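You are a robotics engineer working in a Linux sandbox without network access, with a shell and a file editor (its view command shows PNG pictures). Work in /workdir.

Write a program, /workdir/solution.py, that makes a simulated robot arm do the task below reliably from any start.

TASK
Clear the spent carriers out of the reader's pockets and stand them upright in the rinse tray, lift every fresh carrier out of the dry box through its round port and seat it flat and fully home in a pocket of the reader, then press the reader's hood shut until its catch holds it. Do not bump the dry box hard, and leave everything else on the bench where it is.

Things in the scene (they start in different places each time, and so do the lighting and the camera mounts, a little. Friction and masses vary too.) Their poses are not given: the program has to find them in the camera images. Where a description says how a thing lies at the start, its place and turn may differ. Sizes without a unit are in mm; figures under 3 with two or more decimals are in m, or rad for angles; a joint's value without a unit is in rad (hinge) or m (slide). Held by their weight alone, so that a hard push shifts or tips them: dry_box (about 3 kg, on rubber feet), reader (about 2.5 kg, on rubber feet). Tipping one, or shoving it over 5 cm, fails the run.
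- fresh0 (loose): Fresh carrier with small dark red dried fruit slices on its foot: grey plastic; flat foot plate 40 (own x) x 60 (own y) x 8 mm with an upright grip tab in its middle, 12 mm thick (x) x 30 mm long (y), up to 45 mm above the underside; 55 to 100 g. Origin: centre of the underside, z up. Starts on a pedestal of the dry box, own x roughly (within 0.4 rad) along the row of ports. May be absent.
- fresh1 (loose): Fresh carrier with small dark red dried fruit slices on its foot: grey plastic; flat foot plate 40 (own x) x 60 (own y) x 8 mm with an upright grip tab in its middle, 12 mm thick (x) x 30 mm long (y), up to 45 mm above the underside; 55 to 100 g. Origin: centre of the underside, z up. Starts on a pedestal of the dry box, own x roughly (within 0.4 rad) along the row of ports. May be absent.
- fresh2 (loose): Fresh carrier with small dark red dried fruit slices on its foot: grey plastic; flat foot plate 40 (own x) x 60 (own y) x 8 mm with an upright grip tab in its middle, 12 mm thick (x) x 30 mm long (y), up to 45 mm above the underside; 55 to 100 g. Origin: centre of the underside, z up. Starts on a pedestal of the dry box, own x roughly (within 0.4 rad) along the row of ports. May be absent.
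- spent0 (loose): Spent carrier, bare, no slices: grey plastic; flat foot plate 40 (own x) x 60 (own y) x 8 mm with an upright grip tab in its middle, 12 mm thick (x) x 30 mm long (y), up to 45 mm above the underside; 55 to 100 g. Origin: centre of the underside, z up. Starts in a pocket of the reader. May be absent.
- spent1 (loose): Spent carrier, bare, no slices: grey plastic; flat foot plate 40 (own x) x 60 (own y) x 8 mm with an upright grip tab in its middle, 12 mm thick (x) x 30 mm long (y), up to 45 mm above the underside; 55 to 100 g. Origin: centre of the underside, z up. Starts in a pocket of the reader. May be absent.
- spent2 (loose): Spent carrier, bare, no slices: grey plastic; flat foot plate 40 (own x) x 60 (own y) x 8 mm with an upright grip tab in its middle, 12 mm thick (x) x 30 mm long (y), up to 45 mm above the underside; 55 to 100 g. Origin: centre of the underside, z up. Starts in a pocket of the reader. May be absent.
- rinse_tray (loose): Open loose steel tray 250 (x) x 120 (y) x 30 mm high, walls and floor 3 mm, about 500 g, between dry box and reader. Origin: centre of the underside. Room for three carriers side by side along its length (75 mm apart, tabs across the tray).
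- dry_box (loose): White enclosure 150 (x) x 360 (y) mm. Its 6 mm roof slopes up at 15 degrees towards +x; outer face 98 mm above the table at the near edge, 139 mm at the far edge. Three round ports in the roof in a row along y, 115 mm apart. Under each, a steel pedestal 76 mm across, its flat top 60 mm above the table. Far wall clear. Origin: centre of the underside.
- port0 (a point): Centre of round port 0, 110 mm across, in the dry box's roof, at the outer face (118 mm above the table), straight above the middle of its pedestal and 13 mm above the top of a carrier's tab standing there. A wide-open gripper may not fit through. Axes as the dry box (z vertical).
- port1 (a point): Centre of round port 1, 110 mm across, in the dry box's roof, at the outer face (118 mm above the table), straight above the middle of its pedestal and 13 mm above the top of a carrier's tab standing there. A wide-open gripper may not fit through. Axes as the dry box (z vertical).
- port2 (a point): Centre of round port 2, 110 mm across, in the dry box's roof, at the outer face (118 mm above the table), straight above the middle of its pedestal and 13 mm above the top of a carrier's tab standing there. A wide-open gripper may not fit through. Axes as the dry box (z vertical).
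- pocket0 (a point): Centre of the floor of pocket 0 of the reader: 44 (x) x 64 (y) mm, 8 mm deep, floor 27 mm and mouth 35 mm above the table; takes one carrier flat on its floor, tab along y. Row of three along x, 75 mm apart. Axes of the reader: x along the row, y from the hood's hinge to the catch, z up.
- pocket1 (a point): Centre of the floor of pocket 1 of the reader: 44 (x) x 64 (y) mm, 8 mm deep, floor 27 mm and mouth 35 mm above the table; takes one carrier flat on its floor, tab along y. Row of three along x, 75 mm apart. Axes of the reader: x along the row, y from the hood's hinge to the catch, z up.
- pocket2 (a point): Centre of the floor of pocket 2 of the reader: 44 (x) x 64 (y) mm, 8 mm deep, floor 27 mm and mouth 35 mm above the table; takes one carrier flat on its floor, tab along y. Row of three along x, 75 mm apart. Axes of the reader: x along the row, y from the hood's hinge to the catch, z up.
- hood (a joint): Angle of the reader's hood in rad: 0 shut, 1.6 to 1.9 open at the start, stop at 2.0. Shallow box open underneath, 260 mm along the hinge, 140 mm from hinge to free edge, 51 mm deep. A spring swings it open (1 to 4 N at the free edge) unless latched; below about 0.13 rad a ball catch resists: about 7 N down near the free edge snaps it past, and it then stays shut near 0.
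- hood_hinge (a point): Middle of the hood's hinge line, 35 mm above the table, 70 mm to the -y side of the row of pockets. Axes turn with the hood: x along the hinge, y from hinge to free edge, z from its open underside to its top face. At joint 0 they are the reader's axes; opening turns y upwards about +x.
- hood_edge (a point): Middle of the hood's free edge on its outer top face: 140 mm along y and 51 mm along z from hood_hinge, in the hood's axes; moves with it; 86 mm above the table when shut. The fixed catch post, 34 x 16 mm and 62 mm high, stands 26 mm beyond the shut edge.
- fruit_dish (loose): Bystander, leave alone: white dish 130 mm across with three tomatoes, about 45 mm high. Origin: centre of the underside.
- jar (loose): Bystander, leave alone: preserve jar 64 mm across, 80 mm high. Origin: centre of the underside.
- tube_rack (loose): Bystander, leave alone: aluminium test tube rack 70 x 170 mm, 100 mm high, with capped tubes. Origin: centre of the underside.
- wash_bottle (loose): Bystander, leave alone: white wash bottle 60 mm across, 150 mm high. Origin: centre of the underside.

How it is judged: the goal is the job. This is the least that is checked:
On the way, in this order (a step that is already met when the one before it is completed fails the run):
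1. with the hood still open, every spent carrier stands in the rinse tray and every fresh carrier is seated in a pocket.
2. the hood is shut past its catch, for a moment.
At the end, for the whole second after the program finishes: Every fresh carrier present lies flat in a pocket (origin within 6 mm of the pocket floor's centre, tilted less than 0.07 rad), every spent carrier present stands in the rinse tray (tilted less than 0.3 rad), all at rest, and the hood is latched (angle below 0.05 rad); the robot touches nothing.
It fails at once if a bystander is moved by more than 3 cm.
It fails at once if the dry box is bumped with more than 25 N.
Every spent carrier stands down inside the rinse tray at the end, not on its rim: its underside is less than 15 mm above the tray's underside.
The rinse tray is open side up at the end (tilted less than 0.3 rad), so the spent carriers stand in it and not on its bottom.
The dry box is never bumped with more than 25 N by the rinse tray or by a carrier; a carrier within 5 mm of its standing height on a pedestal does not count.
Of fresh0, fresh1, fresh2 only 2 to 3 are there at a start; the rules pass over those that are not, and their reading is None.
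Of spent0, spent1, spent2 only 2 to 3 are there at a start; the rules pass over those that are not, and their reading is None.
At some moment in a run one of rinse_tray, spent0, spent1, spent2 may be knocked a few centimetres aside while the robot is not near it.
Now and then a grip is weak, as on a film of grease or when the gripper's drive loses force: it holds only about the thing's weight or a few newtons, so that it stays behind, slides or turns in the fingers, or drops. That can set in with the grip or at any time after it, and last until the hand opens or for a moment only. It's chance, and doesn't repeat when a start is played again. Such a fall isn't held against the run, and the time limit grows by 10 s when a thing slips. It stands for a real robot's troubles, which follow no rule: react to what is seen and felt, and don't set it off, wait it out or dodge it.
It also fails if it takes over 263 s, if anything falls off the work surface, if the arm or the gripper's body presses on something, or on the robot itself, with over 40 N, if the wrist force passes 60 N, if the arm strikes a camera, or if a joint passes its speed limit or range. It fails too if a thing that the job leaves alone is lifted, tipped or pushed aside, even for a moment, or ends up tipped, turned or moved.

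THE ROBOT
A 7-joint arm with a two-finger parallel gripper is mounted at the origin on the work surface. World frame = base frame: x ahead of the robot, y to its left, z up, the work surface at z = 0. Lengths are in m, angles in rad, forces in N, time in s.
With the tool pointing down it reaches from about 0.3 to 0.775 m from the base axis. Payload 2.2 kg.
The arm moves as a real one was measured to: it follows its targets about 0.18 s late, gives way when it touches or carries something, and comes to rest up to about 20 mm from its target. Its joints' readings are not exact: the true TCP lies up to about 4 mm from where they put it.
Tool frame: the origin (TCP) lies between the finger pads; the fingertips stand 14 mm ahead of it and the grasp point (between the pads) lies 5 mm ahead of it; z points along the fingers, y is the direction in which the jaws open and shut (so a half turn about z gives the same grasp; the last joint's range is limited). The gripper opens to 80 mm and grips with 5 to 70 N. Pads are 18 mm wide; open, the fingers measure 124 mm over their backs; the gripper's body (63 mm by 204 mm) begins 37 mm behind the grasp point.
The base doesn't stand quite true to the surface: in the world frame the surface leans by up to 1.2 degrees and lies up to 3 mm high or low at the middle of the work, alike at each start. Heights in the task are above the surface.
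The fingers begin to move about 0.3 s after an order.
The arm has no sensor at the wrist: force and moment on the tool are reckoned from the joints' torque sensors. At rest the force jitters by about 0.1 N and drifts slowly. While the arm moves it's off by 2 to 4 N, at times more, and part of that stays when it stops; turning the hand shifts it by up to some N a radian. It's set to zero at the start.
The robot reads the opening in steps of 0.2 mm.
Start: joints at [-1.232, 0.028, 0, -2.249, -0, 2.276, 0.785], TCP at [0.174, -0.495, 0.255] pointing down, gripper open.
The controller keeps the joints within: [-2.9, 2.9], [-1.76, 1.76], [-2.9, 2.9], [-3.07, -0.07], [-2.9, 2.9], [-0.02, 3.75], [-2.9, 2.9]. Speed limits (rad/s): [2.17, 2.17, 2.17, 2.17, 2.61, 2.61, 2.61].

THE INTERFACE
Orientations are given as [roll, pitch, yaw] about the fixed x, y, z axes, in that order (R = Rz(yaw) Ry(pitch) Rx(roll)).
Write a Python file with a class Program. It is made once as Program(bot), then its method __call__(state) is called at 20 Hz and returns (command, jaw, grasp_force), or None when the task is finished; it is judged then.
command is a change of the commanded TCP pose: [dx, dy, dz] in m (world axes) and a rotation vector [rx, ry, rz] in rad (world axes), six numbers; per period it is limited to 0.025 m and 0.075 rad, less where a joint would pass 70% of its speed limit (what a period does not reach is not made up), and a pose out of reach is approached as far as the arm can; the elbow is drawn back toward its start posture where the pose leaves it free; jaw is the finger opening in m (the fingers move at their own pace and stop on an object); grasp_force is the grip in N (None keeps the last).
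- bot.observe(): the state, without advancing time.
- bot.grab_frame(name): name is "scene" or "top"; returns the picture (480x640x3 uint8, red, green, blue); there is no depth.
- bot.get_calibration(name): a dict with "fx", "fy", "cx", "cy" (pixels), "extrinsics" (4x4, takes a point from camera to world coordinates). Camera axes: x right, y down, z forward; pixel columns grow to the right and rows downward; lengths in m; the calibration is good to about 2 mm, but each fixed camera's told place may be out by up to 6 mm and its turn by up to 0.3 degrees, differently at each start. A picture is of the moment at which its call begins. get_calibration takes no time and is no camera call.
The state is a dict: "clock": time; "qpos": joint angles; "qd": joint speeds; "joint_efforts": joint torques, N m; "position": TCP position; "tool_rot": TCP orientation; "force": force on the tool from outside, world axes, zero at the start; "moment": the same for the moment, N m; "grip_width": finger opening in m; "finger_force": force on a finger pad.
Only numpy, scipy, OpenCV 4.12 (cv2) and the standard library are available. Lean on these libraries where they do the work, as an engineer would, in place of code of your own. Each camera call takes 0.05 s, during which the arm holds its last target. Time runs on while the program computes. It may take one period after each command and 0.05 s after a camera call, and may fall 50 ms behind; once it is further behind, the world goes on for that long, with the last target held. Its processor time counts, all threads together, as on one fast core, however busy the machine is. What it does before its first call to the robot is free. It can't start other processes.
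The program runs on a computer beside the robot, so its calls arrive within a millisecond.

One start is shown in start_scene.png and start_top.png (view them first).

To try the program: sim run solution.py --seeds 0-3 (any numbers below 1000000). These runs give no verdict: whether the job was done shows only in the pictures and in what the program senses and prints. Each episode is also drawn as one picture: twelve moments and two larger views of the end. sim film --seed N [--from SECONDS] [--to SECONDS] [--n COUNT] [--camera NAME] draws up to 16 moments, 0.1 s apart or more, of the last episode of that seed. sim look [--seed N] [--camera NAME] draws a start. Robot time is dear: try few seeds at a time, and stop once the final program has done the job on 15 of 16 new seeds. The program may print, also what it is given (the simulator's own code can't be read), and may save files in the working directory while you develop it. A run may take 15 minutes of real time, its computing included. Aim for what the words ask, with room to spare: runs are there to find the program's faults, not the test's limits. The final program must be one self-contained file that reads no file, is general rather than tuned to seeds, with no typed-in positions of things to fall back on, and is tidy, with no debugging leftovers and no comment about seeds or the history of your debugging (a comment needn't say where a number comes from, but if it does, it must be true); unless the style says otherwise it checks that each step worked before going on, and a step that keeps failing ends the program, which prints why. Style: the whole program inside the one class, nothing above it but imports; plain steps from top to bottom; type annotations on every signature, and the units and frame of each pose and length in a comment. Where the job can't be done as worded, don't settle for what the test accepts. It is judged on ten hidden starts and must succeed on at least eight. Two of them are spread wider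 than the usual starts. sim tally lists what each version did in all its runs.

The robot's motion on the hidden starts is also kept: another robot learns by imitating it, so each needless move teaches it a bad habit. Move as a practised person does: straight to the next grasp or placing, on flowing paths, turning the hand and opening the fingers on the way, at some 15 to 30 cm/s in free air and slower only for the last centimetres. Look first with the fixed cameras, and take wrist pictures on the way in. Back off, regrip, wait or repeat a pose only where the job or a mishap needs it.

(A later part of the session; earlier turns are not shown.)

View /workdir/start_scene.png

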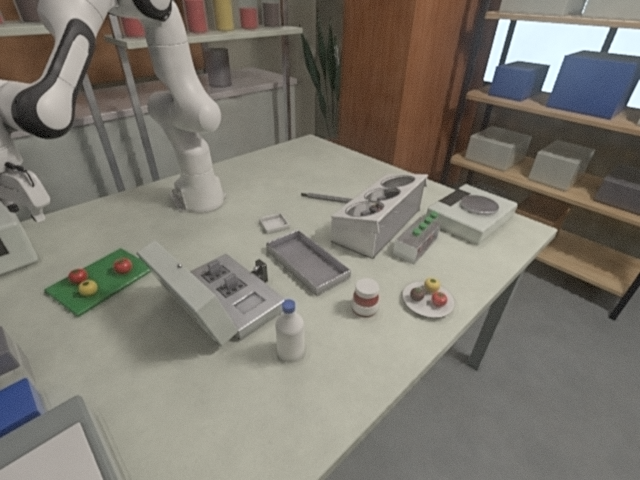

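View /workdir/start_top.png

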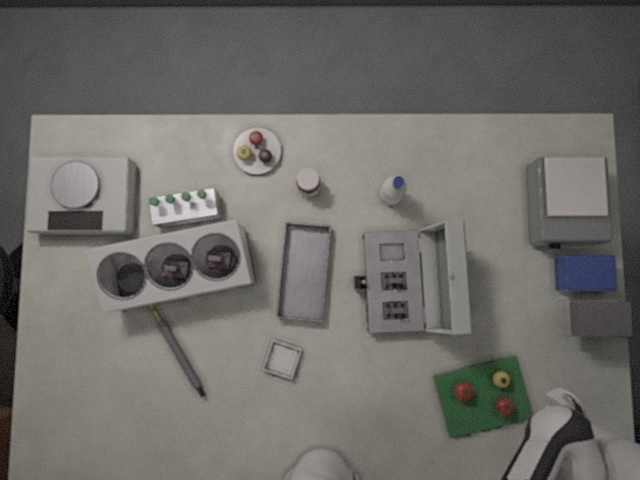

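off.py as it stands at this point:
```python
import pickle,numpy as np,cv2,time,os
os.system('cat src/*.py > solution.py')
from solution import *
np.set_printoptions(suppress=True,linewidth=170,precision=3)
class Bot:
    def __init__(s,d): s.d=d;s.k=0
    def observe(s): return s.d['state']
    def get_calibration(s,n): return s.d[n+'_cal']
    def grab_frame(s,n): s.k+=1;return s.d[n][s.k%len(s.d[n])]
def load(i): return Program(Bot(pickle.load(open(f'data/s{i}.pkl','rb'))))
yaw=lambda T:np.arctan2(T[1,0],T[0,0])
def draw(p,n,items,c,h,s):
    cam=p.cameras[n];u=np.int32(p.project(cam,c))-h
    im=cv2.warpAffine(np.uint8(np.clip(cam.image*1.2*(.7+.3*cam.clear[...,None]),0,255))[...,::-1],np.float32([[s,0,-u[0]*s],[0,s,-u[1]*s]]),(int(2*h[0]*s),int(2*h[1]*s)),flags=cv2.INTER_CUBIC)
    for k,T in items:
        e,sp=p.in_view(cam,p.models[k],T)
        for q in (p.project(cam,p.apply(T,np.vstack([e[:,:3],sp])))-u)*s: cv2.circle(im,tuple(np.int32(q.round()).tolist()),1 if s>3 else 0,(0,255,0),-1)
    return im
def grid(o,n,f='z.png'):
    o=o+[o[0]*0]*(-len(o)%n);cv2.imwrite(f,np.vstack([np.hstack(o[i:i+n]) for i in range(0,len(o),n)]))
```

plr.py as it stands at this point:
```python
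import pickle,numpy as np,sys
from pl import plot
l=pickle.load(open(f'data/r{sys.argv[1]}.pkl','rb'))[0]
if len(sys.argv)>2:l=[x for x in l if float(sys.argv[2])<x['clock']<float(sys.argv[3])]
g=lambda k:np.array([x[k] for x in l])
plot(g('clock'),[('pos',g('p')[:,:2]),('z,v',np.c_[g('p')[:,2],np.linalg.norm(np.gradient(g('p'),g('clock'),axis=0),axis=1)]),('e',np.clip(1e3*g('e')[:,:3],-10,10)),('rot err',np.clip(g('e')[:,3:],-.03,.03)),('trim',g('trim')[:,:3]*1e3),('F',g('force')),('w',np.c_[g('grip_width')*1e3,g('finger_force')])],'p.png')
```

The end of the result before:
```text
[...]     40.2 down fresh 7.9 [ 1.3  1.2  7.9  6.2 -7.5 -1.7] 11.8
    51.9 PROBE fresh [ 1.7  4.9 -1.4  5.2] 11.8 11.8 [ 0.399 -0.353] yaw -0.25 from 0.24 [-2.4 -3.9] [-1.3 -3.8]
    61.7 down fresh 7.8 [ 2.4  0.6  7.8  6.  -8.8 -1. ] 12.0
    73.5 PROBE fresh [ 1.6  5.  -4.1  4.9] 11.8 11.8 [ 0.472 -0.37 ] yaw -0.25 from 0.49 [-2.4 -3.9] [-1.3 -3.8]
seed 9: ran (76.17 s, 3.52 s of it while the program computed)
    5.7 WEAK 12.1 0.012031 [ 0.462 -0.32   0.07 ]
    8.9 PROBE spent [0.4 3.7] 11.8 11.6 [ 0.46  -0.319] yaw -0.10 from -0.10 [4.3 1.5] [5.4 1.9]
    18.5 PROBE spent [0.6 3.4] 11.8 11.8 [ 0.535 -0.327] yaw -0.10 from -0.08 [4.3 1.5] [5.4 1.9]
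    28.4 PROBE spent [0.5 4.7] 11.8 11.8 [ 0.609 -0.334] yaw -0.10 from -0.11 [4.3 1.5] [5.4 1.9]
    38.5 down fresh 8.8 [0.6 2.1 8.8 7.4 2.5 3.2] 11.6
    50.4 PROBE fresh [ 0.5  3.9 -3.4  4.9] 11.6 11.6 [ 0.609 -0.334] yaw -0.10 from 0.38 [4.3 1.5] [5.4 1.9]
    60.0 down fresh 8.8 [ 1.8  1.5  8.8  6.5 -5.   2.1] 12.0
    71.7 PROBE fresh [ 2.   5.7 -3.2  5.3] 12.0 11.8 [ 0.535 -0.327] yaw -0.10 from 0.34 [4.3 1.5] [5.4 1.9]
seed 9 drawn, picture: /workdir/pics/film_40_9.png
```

```bash
cd /workdir; for i in 4 5 6 7 8 9; do cp data/r$i.pkl keep/a$i.pkl; done; cat > t3.py <<'E'
from off import *
import sys,glob
E=[]
for f in sys.argv[1:]:
    l=pickle.load(open(f,'rb'))[0];top=0
    for a,b in zip(l,l[1:]):
        top=max(top,b['p'][2])
        if .01<b['grip_width']<.014 and top>.17 and b['p'][2]<.0815 and b['p'][1]<-.18:
            top=0;e=-b['e'];E.append(1e3*np.r_[e[:3]+np.cross(e[3:],[0,0,-.043]),e[3:]])
E=np.array(E);print(len(E),E.mean(0),E.std(0),abs(E).max(0))
E
python3 t3.py keep/a*.pkl; cat > show.py <<'E'
from off import *
import sys
def replay(f):
    l,fr,c=pickle.load(open(f,'rb'));b=Bot({n+'_cal':c[n] for n in c});p=Program(b)
    def at(k):
        b.d.update({n:[v] for n,v in fr[k][1].items()},state=fr[k][0]);p.look(list(fr[k][1]))
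    at(0);p.find_furniture();p.find_carriers();return p,at,fr,l
if __name__=='__main__':
    o=[]
    for a in sys.argv[1:]:
        f,ks=a.split(':');p,at,fr,l=replay(f)
        for k in map(int,ks.split(',')):
            at(k);nx=fr[min(k+1,len(fr)-1)] if k!=-1 else fr[-1]
            for n in('top','scene'):o.append(draw(p,n,[('tray',nx[3])]+[c[:2] for c in nx[2]],np.array([.5,-.02,.03]),(170,85),2.5))
    grid(o,2)
E
python3 show.py keep/a2.pkl:0,2 keep/a0.pkl:10,11; python3 plr.py 1 20 36
```

View /workdir/z.png

View /workdir/p.png

```text
32 [ 1.195  0.894 -0.608  2.145 -0.797  4.043] [1.443 1.685 1.935 3.245 2.569 4.577] [ 4.88   3.014  6.687  8.855  6.93  15.792]
```

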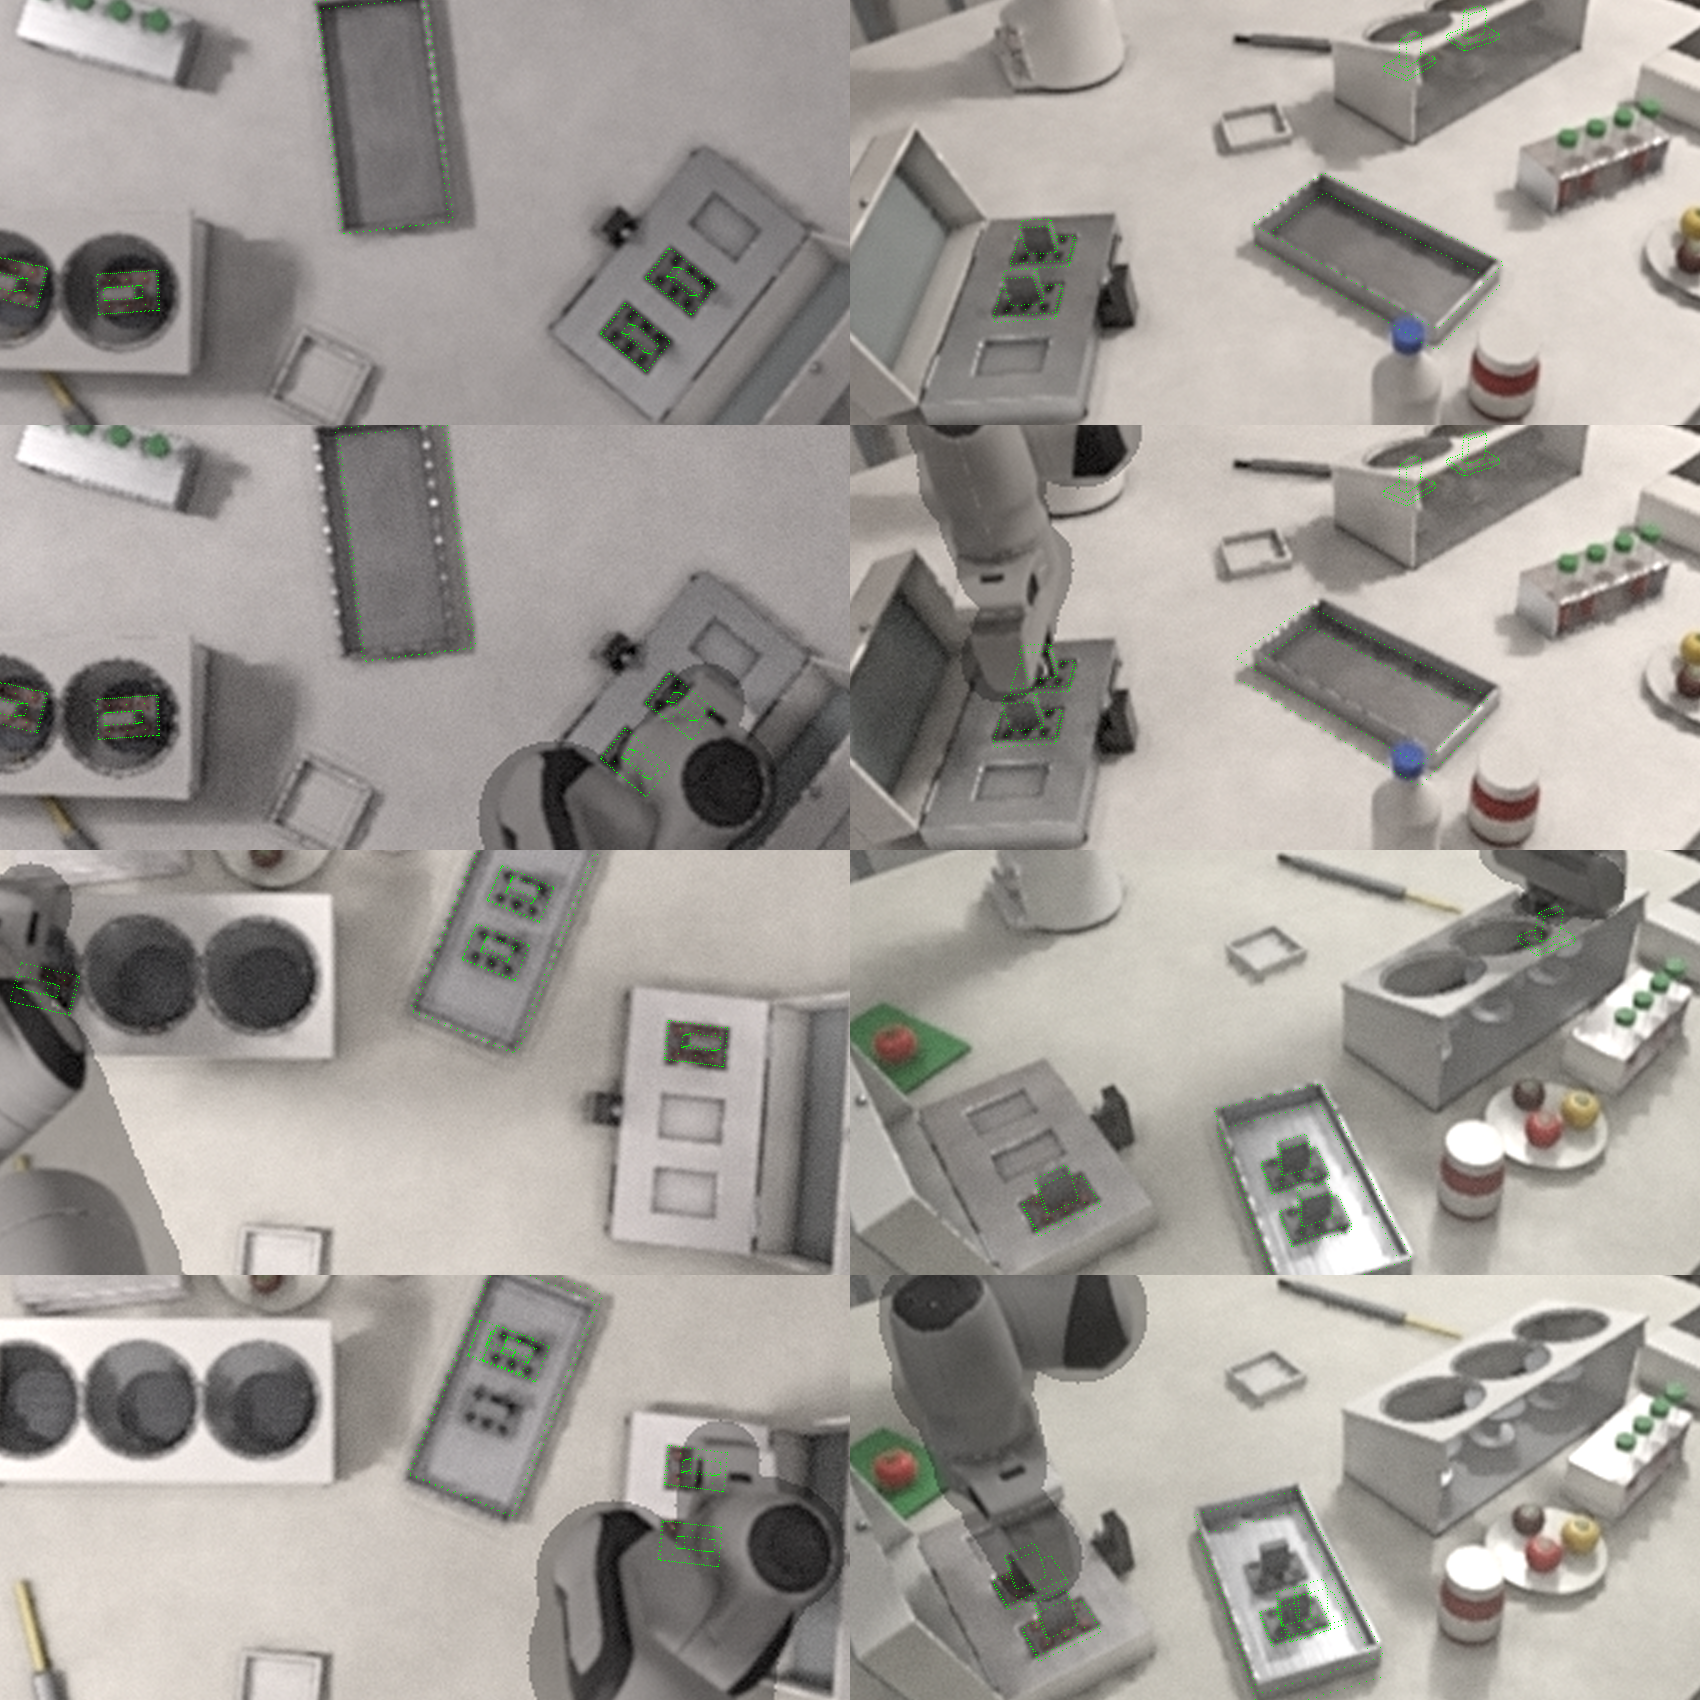

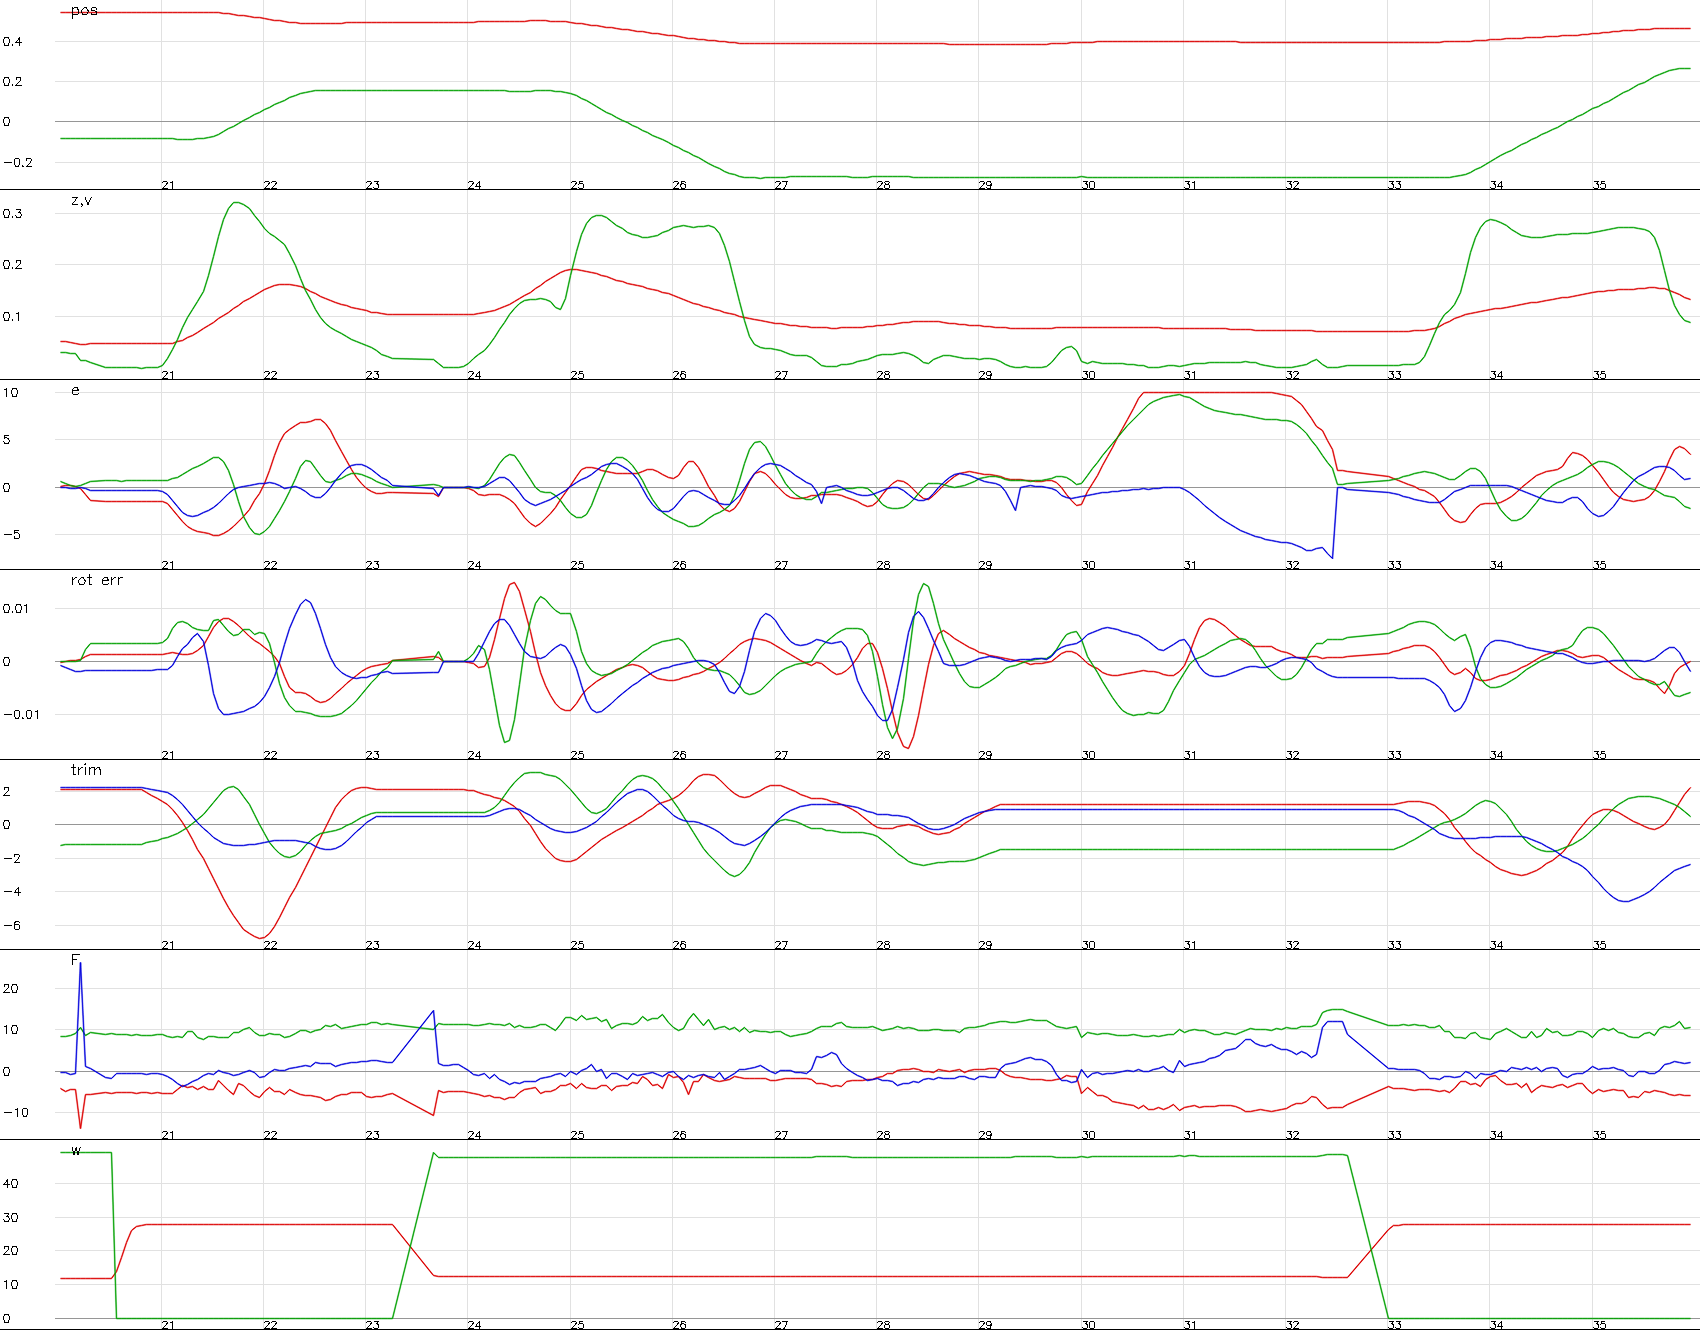

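```bash
cd /workdir; cat > t4.py <<'E'
from show import *
S=Program.grid(.045,.0015);far=np.linalg.norm(S,axis=1)>.012
def ring(p,d): 
    e=p.models['tray'].edges;e=e[e[:,2]>.029];return e[:,:3]+d*np.cross(e[:,3:],[0,0,1])
def ev(p,T):
    t,s=(p.match('tray',T,S,[n]) for n in('top','scene'));c=p.cameras['top']
    im=cv2.GaussianBlur(c.image,(0,0),1);ch=im/(im.sum(2,keepdims=True)+1)
    g=lambda pic,d:p.sample(pic,p.project(c,p.apply(T,ring(p,d))+S[:,None]))
    h=np.linalg.norm((g(ch,.005)-g(ch,-.005)).mean(1),axis=1)
    fine=cv2.GaussianBlur(c.grey,(0,0),.5)
    r=np.log1p(((g(fine,-.0015)*2-g(fine,.002)-g(fine,-.005))/.08)**2).mean(1)
    return [v[~far].max()-v[far].max() for v in((t+2*s)/3,s,t,100*h,r,(t+2*s)/3+100*h,(t+3*s)/4+.5*h/h.max())]
A=[]
for i in range(20):
    p=load(i);p.look(frames=3);p.find_furniture();A.append(ev(p,p.tray));print(i,np.array(A[-1]))
for i in range(10):
    p,at,fr,l=replay(f'keep/a{i}.pkl');at(2);A.append(ev(p,p.tray));print(i,np.array(A[-1]))
print(np.min(A,0),np.mean(A,0))
E
python3 t4.py
```

```text
0 [ 0.546  0.682 -0.003  0.222  0.288  0.835  0.757]
1 [ 0.501  0.711 -0.276  0.111  0.276  0.614  0.671]
2 [0.096 0.074 0.234 0.051 0.336 0.255 0.394]
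3 [0.048 0.097 0.    0.083 0.227 0.504 0.379]
4 [0.708 0.687 0.665 0.17  0.449 0.917 0.838]
5 [0.489 0.595 0.17  0.263 0.174 0.9   0.772]
6 [0.326 0.314 0.367 0.112 0.132 0.504 0.498]
7 [0.391 0.491 0.122 0.031 0.355 0.524 0.593]
8 [0.3   0.394 0.004 0.376 0.437 0.751 0.529]
9 [0.542 0.531 0.072 0.085 0.325 0.654 0.599]
10 [ 0.495  0.574 -0.321  0.249  0.275  0.759  0.656]
11 [0.317 0.371 0.078 0.102 0.007 0.426 0.458]
12 [ 0.294  0.303  0.199  0.084 -0.028  0.43   0.447]
13 [ 0.245  0.258  0.265 -0.064 -0.036 -0.02  -0.09 ]
14 [ 0.513  0.562 -0.253  0.193  0.576  0.75   0.707]
15 [0.56  0.454 0.113 0.043 0.402 0.593 0.66 ]
16 [ 0.275  0.364 -0.175  0.077  0.537  0.257  0.267]
17 [0.227 0.26  0.155 0.071 0.112 0.317 0.349]
18 [0.301 0.408 0.026 0.219 0.063 0.473 0.417]
19 [ 0.103  0.266 -0.198  0.094  0.172  0.372  0.372]
0 [0.545 0.677 0.026 0.225 0.281 0.846 0.763]
1 [ 0.444  0.649 -0.321  0.075  0.146  0.544  0.611]
2 [-0.115  0.063 -0.402  0.033  0.377  0.041  0.298]
3 [ 0.028  0.059 -0.01   0.084  0.143  0.501  0.332]
4 [0.485 0.538 0.333 0.163 0.254 0.703 0.643]
5 [0.426 0.568 0.087 0.274 0.273 0.88  0.762]
6 [0.293 0.293 0.314 0.102 0.231 0.454 0.457]
7 [0.416 0.496 0.098 0.034 0.216 0.567 0.601]
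8 [0.344 0.475 0.124 0.34  0.431 0.754 0.535]
9 [0.402 0.42  0.062 0.121 0.293 0.527 0.471]
[-0.115  0.059 -0.402 -0.064 -0.036 -0.02  -0.09 ] [0.351 0.421 0.052 0.134 0.257 0.554 0.525]
```

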